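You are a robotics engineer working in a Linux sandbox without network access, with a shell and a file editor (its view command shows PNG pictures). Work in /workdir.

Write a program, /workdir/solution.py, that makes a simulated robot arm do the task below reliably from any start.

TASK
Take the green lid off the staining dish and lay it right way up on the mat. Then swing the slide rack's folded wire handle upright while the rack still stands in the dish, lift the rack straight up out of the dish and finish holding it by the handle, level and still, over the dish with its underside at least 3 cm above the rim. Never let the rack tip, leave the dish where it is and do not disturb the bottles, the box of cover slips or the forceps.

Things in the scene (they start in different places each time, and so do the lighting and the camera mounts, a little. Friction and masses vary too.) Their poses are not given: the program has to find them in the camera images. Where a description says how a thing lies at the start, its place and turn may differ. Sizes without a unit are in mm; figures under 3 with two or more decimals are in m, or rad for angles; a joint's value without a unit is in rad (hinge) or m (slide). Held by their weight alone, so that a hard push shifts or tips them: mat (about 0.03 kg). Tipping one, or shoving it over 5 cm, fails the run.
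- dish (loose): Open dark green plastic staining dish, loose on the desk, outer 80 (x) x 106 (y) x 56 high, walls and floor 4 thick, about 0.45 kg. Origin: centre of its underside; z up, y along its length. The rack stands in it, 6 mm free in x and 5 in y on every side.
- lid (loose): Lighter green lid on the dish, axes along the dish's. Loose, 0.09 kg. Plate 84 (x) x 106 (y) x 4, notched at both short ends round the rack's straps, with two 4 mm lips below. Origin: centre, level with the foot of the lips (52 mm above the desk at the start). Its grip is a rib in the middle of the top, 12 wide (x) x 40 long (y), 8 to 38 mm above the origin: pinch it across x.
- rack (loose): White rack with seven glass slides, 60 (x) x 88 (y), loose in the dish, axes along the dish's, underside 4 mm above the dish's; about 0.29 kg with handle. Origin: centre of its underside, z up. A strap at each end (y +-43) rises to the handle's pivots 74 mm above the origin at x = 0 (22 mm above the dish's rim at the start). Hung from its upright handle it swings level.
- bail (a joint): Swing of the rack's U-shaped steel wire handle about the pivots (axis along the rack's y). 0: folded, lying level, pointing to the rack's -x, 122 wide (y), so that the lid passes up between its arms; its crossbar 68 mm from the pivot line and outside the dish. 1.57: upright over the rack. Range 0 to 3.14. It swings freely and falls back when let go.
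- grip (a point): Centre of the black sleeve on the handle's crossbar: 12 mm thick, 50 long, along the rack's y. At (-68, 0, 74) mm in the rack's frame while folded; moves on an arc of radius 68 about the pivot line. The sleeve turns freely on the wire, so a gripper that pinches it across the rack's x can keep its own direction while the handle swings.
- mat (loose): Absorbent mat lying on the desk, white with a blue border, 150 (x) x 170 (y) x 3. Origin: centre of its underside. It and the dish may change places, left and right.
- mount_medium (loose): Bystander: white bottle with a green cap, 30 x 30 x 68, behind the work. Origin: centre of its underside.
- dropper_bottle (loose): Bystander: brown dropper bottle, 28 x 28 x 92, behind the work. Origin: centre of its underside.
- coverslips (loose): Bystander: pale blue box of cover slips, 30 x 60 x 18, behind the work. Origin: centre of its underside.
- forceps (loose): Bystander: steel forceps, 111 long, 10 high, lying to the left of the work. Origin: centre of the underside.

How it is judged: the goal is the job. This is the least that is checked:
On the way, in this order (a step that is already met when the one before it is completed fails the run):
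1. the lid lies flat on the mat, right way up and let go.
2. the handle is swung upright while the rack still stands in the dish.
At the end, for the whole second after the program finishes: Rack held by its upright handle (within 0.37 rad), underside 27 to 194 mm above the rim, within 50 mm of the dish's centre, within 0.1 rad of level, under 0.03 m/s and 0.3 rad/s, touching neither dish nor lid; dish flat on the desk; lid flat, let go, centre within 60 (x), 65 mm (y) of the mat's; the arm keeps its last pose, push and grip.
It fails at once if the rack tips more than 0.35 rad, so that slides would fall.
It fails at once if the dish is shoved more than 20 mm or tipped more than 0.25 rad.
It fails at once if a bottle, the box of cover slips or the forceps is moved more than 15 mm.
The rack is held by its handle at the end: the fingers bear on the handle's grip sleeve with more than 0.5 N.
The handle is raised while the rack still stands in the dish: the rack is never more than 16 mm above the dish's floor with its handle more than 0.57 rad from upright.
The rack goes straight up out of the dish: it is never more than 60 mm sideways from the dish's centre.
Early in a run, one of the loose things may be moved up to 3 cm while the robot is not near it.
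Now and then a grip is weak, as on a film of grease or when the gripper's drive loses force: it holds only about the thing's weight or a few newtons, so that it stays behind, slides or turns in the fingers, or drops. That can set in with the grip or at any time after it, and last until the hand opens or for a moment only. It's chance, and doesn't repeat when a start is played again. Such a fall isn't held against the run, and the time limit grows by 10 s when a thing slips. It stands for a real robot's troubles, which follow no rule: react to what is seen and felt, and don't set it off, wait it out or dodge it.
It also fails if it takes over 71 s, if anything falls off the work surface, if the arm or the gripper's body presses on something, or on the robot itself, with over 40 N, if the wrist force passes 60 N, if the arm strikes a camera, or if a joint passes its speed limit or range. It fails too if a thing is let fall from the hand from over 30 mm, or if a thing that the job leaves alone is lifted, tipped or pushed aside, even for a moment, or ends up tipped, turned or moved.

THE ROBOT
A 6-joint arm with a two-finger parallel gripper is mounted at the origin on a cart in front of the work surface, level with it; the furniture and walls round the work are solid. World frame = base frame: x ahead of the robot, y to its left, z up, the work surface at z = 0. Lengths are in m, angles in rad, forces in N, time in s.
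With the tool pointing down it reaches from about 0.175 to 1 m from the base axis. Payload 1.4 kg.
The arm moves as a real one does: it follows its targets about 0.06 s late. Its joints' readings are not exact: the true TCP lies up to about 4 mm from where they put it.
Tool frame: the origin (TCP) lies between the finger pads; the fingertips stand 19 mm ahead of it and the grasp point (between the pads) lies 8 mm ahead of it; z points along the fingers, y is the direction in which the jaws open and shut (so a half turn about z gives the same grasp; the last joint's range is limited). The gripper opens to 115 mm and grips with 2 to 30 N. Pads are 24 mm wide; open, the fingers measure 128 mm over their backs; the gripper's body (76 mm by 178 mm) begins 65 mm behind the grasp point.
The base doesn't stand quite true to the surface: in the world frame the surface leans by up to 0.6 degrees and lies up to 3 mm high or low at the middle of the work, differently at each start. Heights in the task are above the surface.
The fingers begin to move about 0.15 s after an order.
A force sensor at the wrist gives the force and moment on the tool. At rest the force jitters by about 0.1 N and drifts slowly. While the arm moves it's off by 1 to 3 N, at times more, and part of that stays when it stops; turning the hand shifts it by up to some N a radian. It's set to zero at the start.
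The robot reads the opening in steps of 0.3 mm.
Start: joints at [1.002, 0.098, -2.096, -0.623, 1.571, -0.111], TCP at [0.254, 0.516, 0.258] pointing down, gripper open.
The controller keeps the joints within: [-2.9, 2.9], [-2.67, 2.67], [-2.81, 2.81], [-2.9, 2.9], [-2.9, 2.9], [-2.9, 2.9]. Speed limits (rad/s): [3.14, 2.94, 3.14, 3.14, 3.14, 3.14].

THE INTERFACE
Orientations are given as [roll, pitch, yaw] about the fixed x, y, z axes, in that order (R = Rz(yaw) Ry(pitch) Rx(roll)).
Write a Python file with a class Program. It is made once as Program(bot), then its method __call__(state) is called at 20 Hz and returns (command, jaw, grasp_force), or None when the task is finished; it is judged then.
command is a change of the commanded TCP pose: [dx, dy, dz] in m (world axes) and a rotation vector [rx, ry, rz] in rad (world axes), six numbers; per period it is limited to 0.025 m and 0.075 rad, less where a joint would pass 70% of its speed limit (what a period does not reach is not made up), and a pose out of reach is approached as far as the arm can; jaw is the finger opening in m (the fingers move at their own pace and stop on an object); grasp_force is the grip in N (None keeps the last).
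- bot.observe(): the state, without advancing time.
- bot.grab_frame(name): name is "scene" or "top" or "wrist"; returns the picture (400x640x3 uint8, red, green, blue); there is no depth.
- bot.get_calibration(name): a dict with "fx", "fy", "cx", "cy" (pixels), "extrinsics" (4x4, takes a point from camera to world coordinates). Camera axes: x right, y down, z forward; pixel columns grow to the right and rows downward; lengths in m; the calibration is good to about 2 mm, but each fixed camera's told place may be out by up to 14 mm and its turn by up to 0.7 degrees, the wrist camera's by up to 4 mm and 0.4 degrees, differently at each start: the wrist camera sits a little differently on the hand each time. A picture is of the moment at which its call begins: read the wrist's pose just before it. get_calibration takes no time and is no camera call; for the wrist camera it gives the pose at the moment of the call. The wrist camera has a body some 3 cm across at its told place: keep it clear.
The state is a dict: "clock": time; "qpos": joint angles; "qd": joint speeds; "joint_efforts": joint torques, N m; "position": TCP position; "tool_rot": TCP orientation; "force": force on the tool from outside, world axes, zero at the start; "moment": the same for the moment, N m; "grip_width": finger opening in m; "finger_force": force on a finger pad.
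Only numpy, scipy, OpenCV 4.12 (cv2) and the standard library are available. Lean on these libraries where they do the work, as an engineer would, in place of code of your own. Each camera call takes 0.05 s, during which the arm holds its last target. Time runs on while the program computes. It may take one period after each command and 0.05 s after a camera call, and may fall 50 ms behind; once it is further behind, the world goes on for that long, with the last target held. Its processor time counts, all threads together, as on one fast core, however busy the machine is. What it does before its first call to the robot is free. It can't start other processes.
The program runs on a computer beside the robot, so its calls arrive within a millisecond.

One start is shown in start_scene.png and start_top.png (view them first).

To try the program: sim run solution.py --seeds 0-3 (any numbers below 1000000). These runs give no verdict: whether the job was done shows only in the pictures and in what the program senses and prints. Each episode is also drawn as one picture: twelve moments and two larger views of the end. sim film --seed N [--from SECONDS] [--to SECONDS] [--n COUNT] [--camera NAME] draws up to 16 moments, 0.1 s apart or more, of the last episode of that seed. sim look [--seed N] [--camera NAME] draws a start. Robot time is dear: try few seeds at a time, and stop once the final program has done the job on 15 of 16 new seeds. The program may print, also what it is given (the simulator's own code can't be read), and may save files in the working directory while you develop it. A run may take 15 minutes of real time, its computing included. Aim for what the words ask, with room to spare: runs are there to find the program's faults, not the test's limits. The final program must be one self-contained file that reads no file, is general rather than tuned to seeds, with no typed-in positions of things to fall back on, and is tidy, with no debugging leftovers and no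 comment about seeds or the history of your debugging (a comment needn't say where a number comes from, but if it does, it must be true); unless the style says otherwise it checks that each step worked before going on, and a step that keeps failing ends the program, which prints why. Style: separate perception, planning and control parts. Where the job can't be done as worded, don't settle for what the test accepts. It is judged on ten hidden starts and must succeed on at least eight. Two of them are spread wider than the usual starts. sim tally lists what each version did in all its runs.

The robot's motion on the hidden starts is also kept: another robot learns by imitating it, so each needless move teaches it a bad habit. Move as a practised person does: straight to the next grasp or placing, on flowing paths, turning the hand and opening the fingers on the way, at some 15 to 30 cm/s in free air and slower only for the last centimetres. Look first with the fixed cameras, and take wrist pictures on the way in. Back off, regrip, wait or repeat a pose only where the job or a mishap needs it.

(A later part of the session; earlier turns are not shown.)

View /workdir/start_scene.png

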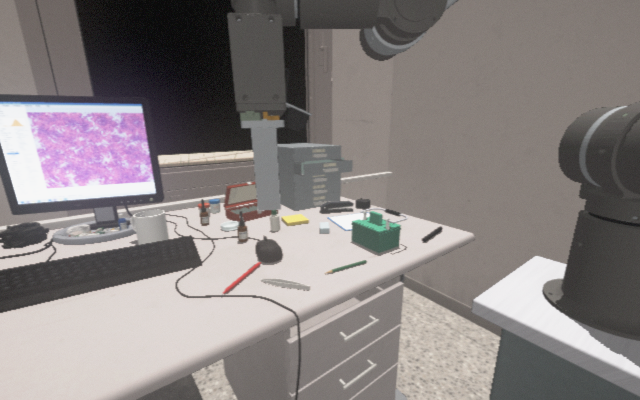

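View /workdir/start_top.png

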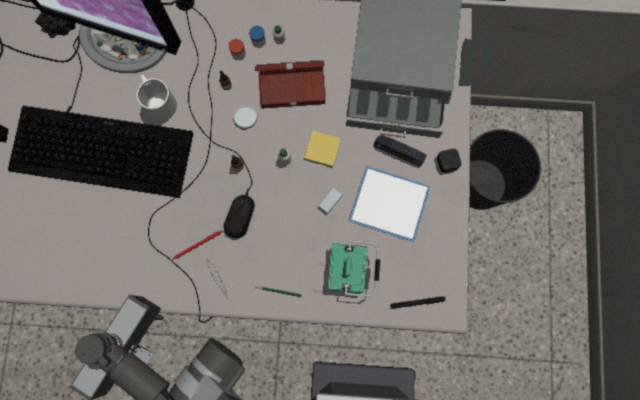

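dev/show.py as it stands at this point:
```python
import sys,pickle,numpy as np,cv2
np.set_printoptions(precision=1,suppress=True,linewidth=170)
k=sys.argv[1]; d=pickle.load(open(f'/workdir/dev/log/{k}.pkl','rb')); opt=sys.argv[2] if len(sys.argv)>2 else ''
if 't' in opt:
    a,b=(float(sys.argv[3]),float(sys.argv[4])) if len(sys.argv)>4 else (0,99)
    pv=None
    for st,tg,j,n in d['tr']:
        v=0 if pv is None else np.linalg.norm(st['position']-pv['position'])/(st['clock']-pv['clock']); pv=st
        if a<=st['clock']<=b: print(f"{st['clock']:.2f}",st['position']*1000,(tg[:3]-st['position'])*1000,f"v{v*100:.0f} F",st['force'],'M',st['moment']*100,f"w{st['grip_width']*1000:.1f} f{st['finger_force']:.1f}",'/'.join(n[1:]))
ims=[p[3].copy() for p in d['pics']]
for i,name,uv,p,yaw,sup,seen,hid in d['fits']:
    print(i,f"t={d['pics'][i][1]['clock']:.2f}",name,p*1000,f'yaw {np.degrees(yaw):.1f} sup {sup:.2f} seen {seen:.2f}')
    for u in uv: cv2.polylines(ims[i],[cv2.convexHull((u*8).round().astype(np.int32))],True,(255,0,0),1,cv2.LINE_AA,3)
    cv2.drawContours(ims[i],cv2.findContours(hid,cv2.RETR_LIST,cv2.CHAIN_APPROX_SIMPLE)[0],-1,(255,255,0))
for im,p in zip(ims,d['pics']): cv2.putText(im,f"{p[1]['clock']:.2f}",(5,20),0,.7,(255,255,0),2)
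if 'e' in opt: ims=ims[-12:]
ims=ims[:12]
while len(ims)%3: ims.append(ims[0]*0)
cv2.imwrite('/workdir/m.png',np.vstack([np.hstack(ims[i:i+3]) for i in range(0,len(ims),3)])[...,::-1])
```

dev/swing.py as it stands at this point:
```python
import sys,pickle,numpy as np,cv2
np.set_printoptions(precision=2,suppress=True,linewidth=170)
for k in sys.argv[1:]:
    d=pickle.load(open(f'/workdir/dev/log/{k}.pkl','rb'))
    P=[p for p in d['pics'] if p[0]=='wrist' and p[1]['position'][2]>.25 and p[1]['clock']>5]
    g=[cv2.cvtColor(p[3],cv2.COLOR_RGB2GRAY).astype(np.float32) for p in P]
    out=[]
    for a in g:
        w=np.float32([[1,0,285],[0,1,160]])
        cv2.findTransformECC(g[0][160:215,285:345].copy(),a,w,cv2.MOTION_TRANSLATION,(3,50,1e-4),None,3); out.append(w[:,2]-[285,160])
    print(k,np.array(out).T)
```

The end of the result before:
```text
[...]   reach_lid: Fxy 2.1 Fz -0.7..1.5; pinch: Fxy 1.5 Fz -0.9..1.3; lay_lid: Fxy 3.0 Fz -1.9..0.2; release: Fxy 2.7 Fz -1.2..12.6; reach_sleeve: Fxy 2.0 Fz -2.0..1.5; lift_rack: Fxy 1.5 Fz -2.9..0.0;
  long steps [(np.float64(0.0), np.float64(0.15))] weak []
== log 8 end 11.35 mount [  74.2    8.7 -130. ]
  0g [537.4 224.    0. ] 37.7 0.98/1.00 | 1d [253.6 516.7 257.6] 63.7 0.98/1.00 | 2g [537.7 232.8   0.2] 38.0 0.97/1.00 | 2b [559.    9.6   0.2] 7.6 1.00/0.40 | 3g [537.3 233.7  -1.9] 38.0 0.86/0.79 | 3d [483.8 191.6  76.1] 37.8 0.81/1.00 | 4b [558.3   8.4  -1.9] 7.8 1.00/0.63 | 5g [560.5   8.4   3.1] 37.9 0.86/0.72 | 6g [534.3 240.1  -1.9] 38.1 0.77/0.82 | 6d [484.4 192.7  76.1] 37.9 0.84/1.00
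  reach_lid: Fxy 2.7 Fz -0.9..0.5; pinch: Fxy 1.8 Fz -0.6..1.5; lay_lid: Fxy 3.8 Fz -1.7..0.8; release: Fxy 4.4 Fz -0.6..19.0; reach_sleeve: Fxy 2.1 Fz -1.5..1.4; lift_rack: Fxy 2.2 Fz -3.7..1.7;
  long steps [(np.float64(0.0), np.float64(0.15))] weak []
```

```bash
cd /workdir; python3 dev/show.py 5 t 4.2 5.9 | cut -c1-150;  python3 dev/show.py 6 t 8.3 10.4 | cut -c1-150 | grep -v sup; python3 dev/swing.py 1 2 3 4 5 6 7 8; python3 dev/show.py 8 >/dev/null
```

View /workdir/m.png

```text
4.25 [549.7  57.1 141.3] [-23.4 -16.7   0.7] v29 F [ 0.5  1.2 -1.6] M [8.1 0.8 0.3] w11.8 f15.0 persist/move_lid/lay_lid/until
4.30 [540.6  50.1 142.4] [-25.8 -16.8  -0.5] v23 F [ 1.   0.8 -0.1] M [ 0.  -9.6  2. ] w11.8 f15.0 persist/move_lid/lay_lid/until
4.35 [528.9  42.2 143. ] [-24.4 -15.1  -1.8] v28 F [ 0.8  0.4 -0.2] M [-3.5 -4.1  1.2] w11.8 f15.0 persist/move_lid/lay_lid/until
4.40 [516.   34.9 142.5] [-20.  -13.   -3.2] v30 F [ 0.2  0.4 -1. ] M [-3.6  2.6  1.9] w11.8 f15.0 persist/move_lid/lay_lid/until
4.45 [504.5  28.4 141.8] [-14.8 -10.4  -5.9] v26 F [-0.4  0.3 -0.8] M [-4.4  5.7  1.8] w11.8 f15.0 persist/move_lid/lay_lid/until
4.50 [495.4  23.1 140.9] [ -9.8  -7.5 -10. ] v21 F [-0.7 -1.2 -0.5] M [-5.9  6.8  1.3] w11.8 f15.0 persist/move_lid/lay_lid/until
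4.55 [489.   19.  138.9] [ -5.5  -4.7 -14.6] v16 F [-1.2 -0.6 -0.2] M [-6.3  6.9  1.1] w11.8 f15.0 persist/move_lid/lay_lid/until
4.60 [485.1  16.2 135.4] [ -2.3  -2.3 -19.2] v12 F [-0.8 -1.   0.1] M [-6.   6.9  0.5] w11.8 f15.0 persist/move_lid/lay_lid/until
4.65 [483.3  14.5 130.1] [ -0.6  -0.7 -23.2] v12 F [-0.7 -0.7  0.3] M [-5.   5.2  0.3] w11.8 f15.0 persist/move_lid/lay_lid/until
4.70 [483.1  14.  122.8] [ -0.4  -0.1 -25.7] v15 F [-0.4 -0.6  0.5] M [-4.3  2.4  0.4] w11.8 f15.0 persist/move_lid/lay_lid/until
4.75 [483.6  13.9 113.6] [ -0.8  -0.  -26.5] v18 F [ 0.2 -0.5  0.1] M [-3.5  0.6  0.1] w11.8 f15.0 persist/move_lid/lay_lid/until
4.80 [483.9  13.8 103. ] [ -1.2   0.  -25.4] v21 F [ 0.8 -0.2 -0.3] M [-2.1 -0.7  0.3] w11.8 f15.0 persist/move_lid/lay_lid/until
4.85 [483.8  13.9  91.8] [ -1.    0.  -22.7] v22 F [ 0.5 -0.2 -0.9] M [-3.3 -1.7  0.1] w11.8 f15.0 persist/move_lid/lay_lid/until
4.90 [483.2  13.9  80.9] [ -0.5  -0.1 -18.9] v22 F [ 0.6  0.2 -1.6] M [-2.4 -2.3  0.9] w11.8 f15.0 persist/move_lid/lay_lid/until
4.95 [482.3  14.   70.9] [  0.4  -0.1 -14.5] v20 F [ 0.2 -0.1 -1.3] M [-1.9 -1.5  1. ] w11.8 f15.0 persist/move_lid/lay_lid/until
5.00 [481.3  14.1  62.3] [  1.4  -0.2 -10.2] v17 F [ 0.5 -0.1 -1.5] M [-2.5  0.4  0.8] w11.8 f15.0 persist/move_lid/lay_lid/until
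5.05 [480.6  14.2  55.6] [ 2.1 -0.3 -6.7] v13 F [-0.  -0.4 -1.3] M [-1.6 -0.9  1.5] w11.8 f15.0 persist/move_lid/lay_lid/until
5.10 [480.5  14.2  50.9] [ 2.2 -0.3 -4.1] v9 F [ 0.5 -0.7 -1.6] M [-2.2 -0.2  0.9] w11.8 f15.0 persist/move_lid/lay_lid/until
5.15 [480.9  14.1  47.9] [ 1.9 -0.3 -2.3] v6 F [ 0.3 -0.2 -1.5] M [-2.2 -1.2  1.4] w11.8 f15.0 persist/move_lid/lay_lid/until
5.20 [481.5  14.1  46.4] [ 1.2 -0.2 -1.8] v3 F [ 0.  -0.4 -1.3] M [-2.7 -1.7  0.8] w11.8 f15.0 persist/move_lid/lay_lid/until
5.25 [482.2  14.   45.8] [ 0.5 -0.2 -2.3] v2 F [ 0.  -0.4 -1.1] M [-2.6 -1.4  1. ] w11.8 f15.0 persist/move_lid/lay_lid/until
5.30 [483.   13.9  45.9] [-0.3 -0.1 -3.3] v2 F [ 0.2 -0.2 -0.9] M [-2.6 -1.1  0.4] w11.8 f15.0 persist/move_lid/lay_lid/until
5.35 [483.6  13.9  45.9] [-0.9 -0.1 -4.3] v1 F [ 0.2 -0.2 -0.7] M [-1.9 -0.8  0.4] w11.8 f15.0 persist/move_lid/lay_lid/until
5.40 [484.   14.   45.4] [-1.2 -0.1 -4.8] v1 F [ 0.2 -0.3 -0.5] M [-2.1 -0.3  0.9] w11.8 f15.0 persist/move_lid/lay_lid/until
5.45 [484.   14.1  44.4] [-1.3 -0.2 -4.9] v2 F [ 0.3 -0.3 -0.5] M [-2.8 -0.3  1. ] w11.8 f15.0 persist/move_lid/lay_lid/until
5.50 [483.8  14.2  43.1] [-1.1 -0.3 -4.6] v3 F [ 0.3 -0.3 -0.4] M [-2.9 -1.1  0.3] w11.8 f15.0 persist/move_lid/lay_lid/until
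5.55 [484.4  14.2  42.4] [0. 0. 0.] v2 F [-4.3 -0.1 19.6] M [ 11.6 105.2   3.4] w11.8 f15.0 persist/move_lid/lay_lid/release/wait
5.60 [485.4  14.2  42.3] [-1.   0.   0.1] v2 F [-5.3 -0.8 20.5] M [  3.7 117.1   5.3] w11.8 f15.0 persist/move_lid/lay_lid/release/wait
5.65 [485.4  14.4  42.5] [-1.  -0.2 -0.1] v0 F [ 1.1 -0.3  0.4] M [ -1.4 -10.6   0.3] w11.8 f15.0 persist/move_lid/lay_lid/release/wait
5.70 [485.2  14.6  43. ] [-0.8 -0.4 -0.6] v1 F [ 0.2 -0.1 -0.7] M [-2.3 -1.5  1.1] w11.8 f15.0 persist/move_lid/lay_lid/release/wait
5.75 [485.5  14.7  43.8] [-1.2 -0.5 -1.1] v2 F [ 0.2 -0.2  0.5] M [-1.8 -2.2 -0.1] w15.3 f0.0 persist/take_rack/reach_sleeve/until
5.85 [485.6  14.7  43.9] [-1.2 -0.5  0.8] v0 F [ 0.1 -0.3  0.1] M [-1.6 -0.8  0.8] w29.1 f0.0 persist/take_rack/reach_sleeve/until
5.90 [485.5  14.7  43.9] [-1.1 -0.5  5.5] v0 F [ 0.3 -0.2 -0.1] M [-1.6 -2.6  0.8] w36.4 f0.0 persist/take_rack/reach_sleeve/until
0 t=0.00 greenness [634.5 100.2   0. ] yaw 107.0 sup 0.81 seen 1.00
1 t=0.05 darkness [256.  515.7 259. ] yaw 63.9 sup 0.98 seen 1.00
2 t=1.95 greenness [636.2 106.1   2.7] yaw 107.0 sup 0.80 seen 1.00
2 t=1.95 blueness [482.7  13.9   2.7] yaw 174.5 sup 0.96 seen 0.59
3 t=2.45 greenness [634.1 105.6   2.1] yaw 107.0 sup 0.83 seen 0.75
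3 t=2.45 darkness [654.7  39.3  80.1] yaw 107.3 sup 0.77 seen 1.00
4 t=4.15 blueness [484.7  36.9   2.1] yaw 174.3 sup 1.00 seen 0.28
5 t=5.75 greenness [484.5  14.4   6.3] yaw 107.1 sup 0.85 seen 0.71
6 t=6.85 greenness [635.2 106.7   2.1] yaw 107.0 sup 0.83 seen 0.91
6 t=6.85 darkness [654.4  39.8  80.1] yaw 107.2 sup 0.85 seen 1.00
8.30 [ 479.8 -187.   112.7] [ -1.    0.3 -16. ] v15 F [-0.1 -0.5 -0. ] M [-2.5  0.  -0.1] w42.0 f0.0 persist/take_rack/pinch/until
8.35 [ 479.3 -186.6  104.8] [ -0.6  -0.1 -13.8] v16 F [ 0.6 -0.6 -1. ] M [-2.1 -0.7 -0.6] w42.0 f0.0 persist/take_rack/pinch/until
8.40 [ 478.9 -186.3   97.3] [ -0.1  -0.4 -10.8] v15 F [-0.4 -0.2 -0.6] M [-2.3  0.   0.2] w42.0 f0.0 persist/take_rack/pinch/until
8.45 [ 478.5 -186.1   90.6] [ 0.3 -0.5 -7.3] v13 F [-0.  -0.  -0.5] M [-2.1 -0.4 -0.8] w42.0 f0.0 persist/take_rack/pinch/finish/until
8.50 [ 478.2 -185.9   85.1] [ 0.6 -0.7 -3.8] v11 F [-0.2 -0.3 -0.5] M [-2.7 -0.9 -0.1] w42.0 f0.0 persist/take_rack/pinch/finish/until
8.55 [ 478.1 -185.8   81.3] [ 0.7 -0.8 -0.9] v8 F [-0.2 -0.2 -0.4] M [-3.1 -0.5 -0.9] w42.0 f0.0 persist/take_rack/pinch/finish/until
8.60 [ 478.  -185.8   79.1] [ 0.7 -0.8  1. ] v4 F [-0.1 -0.4 -0.2] M [-3.7 -0.3 -0.9] w42.0 f0.0 persist/take_rack/pinch/finish/until
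8.65 [ 478.2 -185.9   78.6] [ 0.5 -0.7  1.6] v1 F [-0.1 -0.3 -0.3] M [-2.2 -0.9 -0.1] w38.5 f0.0 persist/take_rack/pinch/finish/until
8.70 [ 478.5 -186.    79. ] [ 0.3 -0.6  1.2] v1 F [-0.  -0.5 -0.2] M [-3.7 -0.3 -0.5] w32.3 f0.0 persist/take_rack/pinch/wait
8.75 [ 478.8 -186.2   79.7] [ 0.  -0.5  0.5] v2 F [-0.  -0.5  0. ] M [-3.2 -1.  -0.5] w24.6 f0.0 persist/take_rack/pinch/wait
8.80 [ 479.1 -186.3   80.5] [-0.3 -0.3 -0.3] v2 F [-0.2 -0.4  0. ] M [-3.5  0.1 -0.6] w17.0 f0.0 persist/take_rack/pinch/wait
8.85 [ 479.2 -186.4   80.9] [-0.4 -0.3 -0.7] v1 F [-0.2 -0.3 -0.4] M [-5.3  2.6  1.4] w11.1 f25.0 persist/take_rack/lift_rack/finish/until
8.90 [ 479.3 -186.4   81.1] [-0.5 -0.2 -0.4] v0 F [-0.3 -0.2 -0.5] M [-0.2  3.6  1.4] w11.1 f25.0 persist/take_rack/lift_rack/finish/until
8.95 [ 479.2 -186.4   81.1] [-0.5 -0.2  0.7] v0 F [-0.3 -0.3 -0.6] M [-0.1  3.6  1.2] w11.1 f25.0 persist/take_rack/lift_rack/finish/until
9.00 [ 479.3 -186.4   81.3] [-0.5 -0.1  2.5] v0 F [-0.1 -0.2 -0.7] M [-2.   1.4  1.3] w11.1 f25.0 persist/take_rack/lift_rack/finish/until
9.05 [ 479.1 -186.3   81.8] [-0.2 -0.   5. ] v1 F [ 0.2 -0.4 -1. ] M [-5.7 -4.5 -1.9] w11.1 f25.0 persist/take_rack/lift_rack/finish/until
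9.10 [ 478.8 -186.2   83.1] [0.2 0.3 7.6] v3 F [ 0.3 -0.5 -1.5] M [-4.7 -7.  -2.4] w11.1 f25.0 persist/take_rack/lift_rack/finish/until
9.15 [ 478.6 -186.    85.5] [0.6 1.1 9.9] v5 F [ 0.6 -0.3 -1.2] M [-1.8 -6.3 -2.3] w11.1 f25.0 persist/take_rack/lift_rack/finish/until
9.20 [ 478.6 -185.8   89.3] [ 1.   2.3 11.4] v7 F [ 0.3 -0.4 -1.5] M [-1.9 -6.  -1.4] w11.1 f25.0 persist/take_rack/lift_rack/finish/until
9.25 [ 478.7 -185.2   94.1] [ 1.4  3.6 12.1] v10 F [-0.3 -0.3 -1.6] M [-2.1 -1.8  0.3] w11.1 f25.0 persist/take_rack/lift_rack/finish/until
9.30 [ 479.1 -184.    99.9] [ 1.6  4.8 11.7] v12 F [-0.4 -0.4 -1. ] M [-2.3  2.2  1.3] w11.1 f25.0 persist/take_rack/lift_rack/finish/until
9.35 [ 479.8 -182.2  106. ] [ 1.7  5.9 10.7] v13 F [-0.2 -0.4 -1.1] M [-1.6  1.5  1. ] w11.1 f25.0 persist/take_rack/lift_rack/finish/until
9.40 [ 480.4 -179.8  112.1] [1.9 6.8 9.5] v13 F [-0.3 -0.2 -0.9] M [0.  0.7 0.1] w11.1 f25.0 persist/take_rack/lift_rack/finish/until
9.45 [ 481.1 -177.   117.7] [2.1 7.6 8.5] v13 F [-0.7 -0.5 -0.8] M [-1.3 -0.7 -0.4] w11.1 f25.0 persist/take_rack/lift_rack/finish/until
9.50 [ 481.9 -173.7  122.7] [2.4 8.4 7.6] v12 F [-0.2 -0.8 -0.6] M [-2.1 -0.9 -1.2] w11.1 f25.0 persist/take_rack/lift_rack/finish/until
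9.55 [ 482.9 -169.9  127.3] [2.5 9.  6.8] v12 F [ 0.  -0.3 -0.3] M [-7.5  3.5 -0.3] w11.1 f25.0 persist/take_rack/lift_rack/finish/until
9.60 [ 484.1 -165.8  131.4] [2.6 9.7 6.1] v12 F [-0.6 -0.1 -0.1] M [-8.4  4.7 -0.1] w11.1 f25.0 persist/take_rack/lift_rack/finish/until
9.65 [ 485.4 -161.4  135.1] [ 2.6 10.2  5.4] v12 F [-0.5 -0.7 -0.3] M [-8.7  3.8  0.1] w11.1 f25.0 persist/take_rack/lift_rack/finish/until
9.70 [ 486.7 -156.6  138.3] [ 2.6 10.6  4.7] v12 F [-0.4 -0.7 -0.3] M [-9.1  2.5 -0.7] w11.1 f25.0 persist/take_rack/lift_rack/finish/until
9.75 [ 488.  -151.6  141.1] [ 2.7 10.9  3.9] v12 F [-0.1 -0.9 -0.5] M [-9.3  1.2 -1.1] w11.1 f25.0 persist/take_rack/lift_rack/finish/until
9.80 [ 489.4 -146.3  143.5] [ 2.6 10.8  2.9] v12 F [-0.4 -0.8 -0.4] M [-9.4  1.3 -0.6] w11.1 f25.0 persist/take_rack/lift_rack/finish/until
9.85 [ 490.8 -140.9  145.5] [2.4 9.9 1.9] v12 F [ 0.1 -0.5 -0.1] M [-9.1  0.6 -1.1] w11.1 f25.0 persist/take_rack/lift_rack/finish/until
9.90 [ 492.2 -135.7  147. ] [2.  8.5 0.9] v11 F [ 0.1 -1.   0.2] M [-8.4  1.6 -0. ] w11.1 f25.0 persist/take_rack/lift_rack/finish/until
9.95 [ 493.5 -131.   147.9] [1.4 6.6 0.1] v10 F [-0.1 -1.   1.3] M [-10.    3.2  -0.2] w11.1 f25.0 persist/take_rack/lift_rack/finish/until
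10.00 [ 494.7 -127.   148.5] [ 0.8  4.6 -0.4] v8 F [-0.3 -0.4  2.8] M [-10.3   8.1   0.3] w11.1 f25.0 persist/take_rack/lift_rack/finish/until
10.05 [ 495.7 -124.1  148.9] [-0.   2.8 -0.7] v6 F [-0.9 -0.6  4.8] M [-10.4  16.8   0.2] w11.1 f25.0 persist/take_rack/lift_rack/finish/until
10.10 [ 496.4 -122.2  149.1] [-0.6  1.3 -0.9] v4 F [-1.3 -0.6  5.8] M [-6.8 21.6  0.8] w11.1 f25.0 persist/take_rack/lift_rack/finish/until
10.15 [ 496.8 -121.1  149.2] [-1.   0.3 -1. ] v2 F [-1.5 -0.6  6.1] M [-6.5 23.2  0.5] w11.1 f25.0 persist/take_rack/lift_rack/finish/until
10.20 [ 496.9 -120.7  149.2] [-1.1 -0.1 -0.9] v1 F [-1.6 -0.6  6.3] M [-5.5 25.   0.3] w11.1 f25.0 persist/take_rack/lift_rack/finish/until
10.25 [ 496.9 -120.7  149.2] [-1.1 -0.1 -0.5] v0 F [-1.5 -0.6  6.4] M [-7.1 25.3  1. ] w11.1 f25.0 persist/take_rack/lift_rack/finish/until
10.30 [ 496.9 -120.7  149.2] [-1.1 -0.1  0.5] v0 F [-1.3 -0.8  6.8] M [-7.7 20.8  1.5] w11.1 f25.0 persist/take_rack/lift_rack/finish/until
10.35 [ 496.9 -120.6  149.2] [-1.1 -0.2  2.2] v0 F [ 0.5 -1.   4. ] M [-12.7 -11.6   1.3] w11.1 f25.0 persist/take_rack/lift_rack/finish/until
10.40 [ 496.4 -120.4  149.3] [-0.6 -0.4  4.9] v1 F [ 0.3 -1.1  0.8] M [ -7.6 -11.1  -0.4] w11.1 f25.0 persist/take_rack/lift_rack/finish/until
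1 [[ 0.02 -0.01 -0.01 -0.    0.01 -0.  ]
 [ 0.02 -0.02 -0.05 -0.04 -0.03 -0.06]]
2 [[-0.03 -0.01 -0.01 -0.01  0.01  0.01]
 [-0.05 -0.07 -0.11 -0.08 -0.04 -0.05]]
3 [[0.02 0.03 0.06 0.06 0.07 0.05]
 [0.18 0.13 0.18 0.19 0.16 0.16]]
4 [[-0.    0.04 -0.03  0.03  0.02  0.01]
 [-0.06 -0.12 -0.02 -0.05 -0.05 -0.04]]
5 [[-0.01  0.01  0.01 -0.    0.01  0.02]
 [ 0.02 -0.04 -0.04 -0.   -0.02 -0.03]]
6 [[-0.02 -0.03 -0.02 -0.04 -0.03 -0.05]
 [-0.01  0.11  0.07  0.09  0.13  0.16]]
7 [[-0.   -0.09 -0.13 -0.09 -0.06 -0.09]
 [-0.02 -0.02 -0.   -0.01 -0.03 -0.01]]
8 [[-0.07 -0.13 -0.05 -0.06 -0.07 -0.04]
 [-0.03 -0.08 -0.06 -0.05 -0.07 -0.06]]
```

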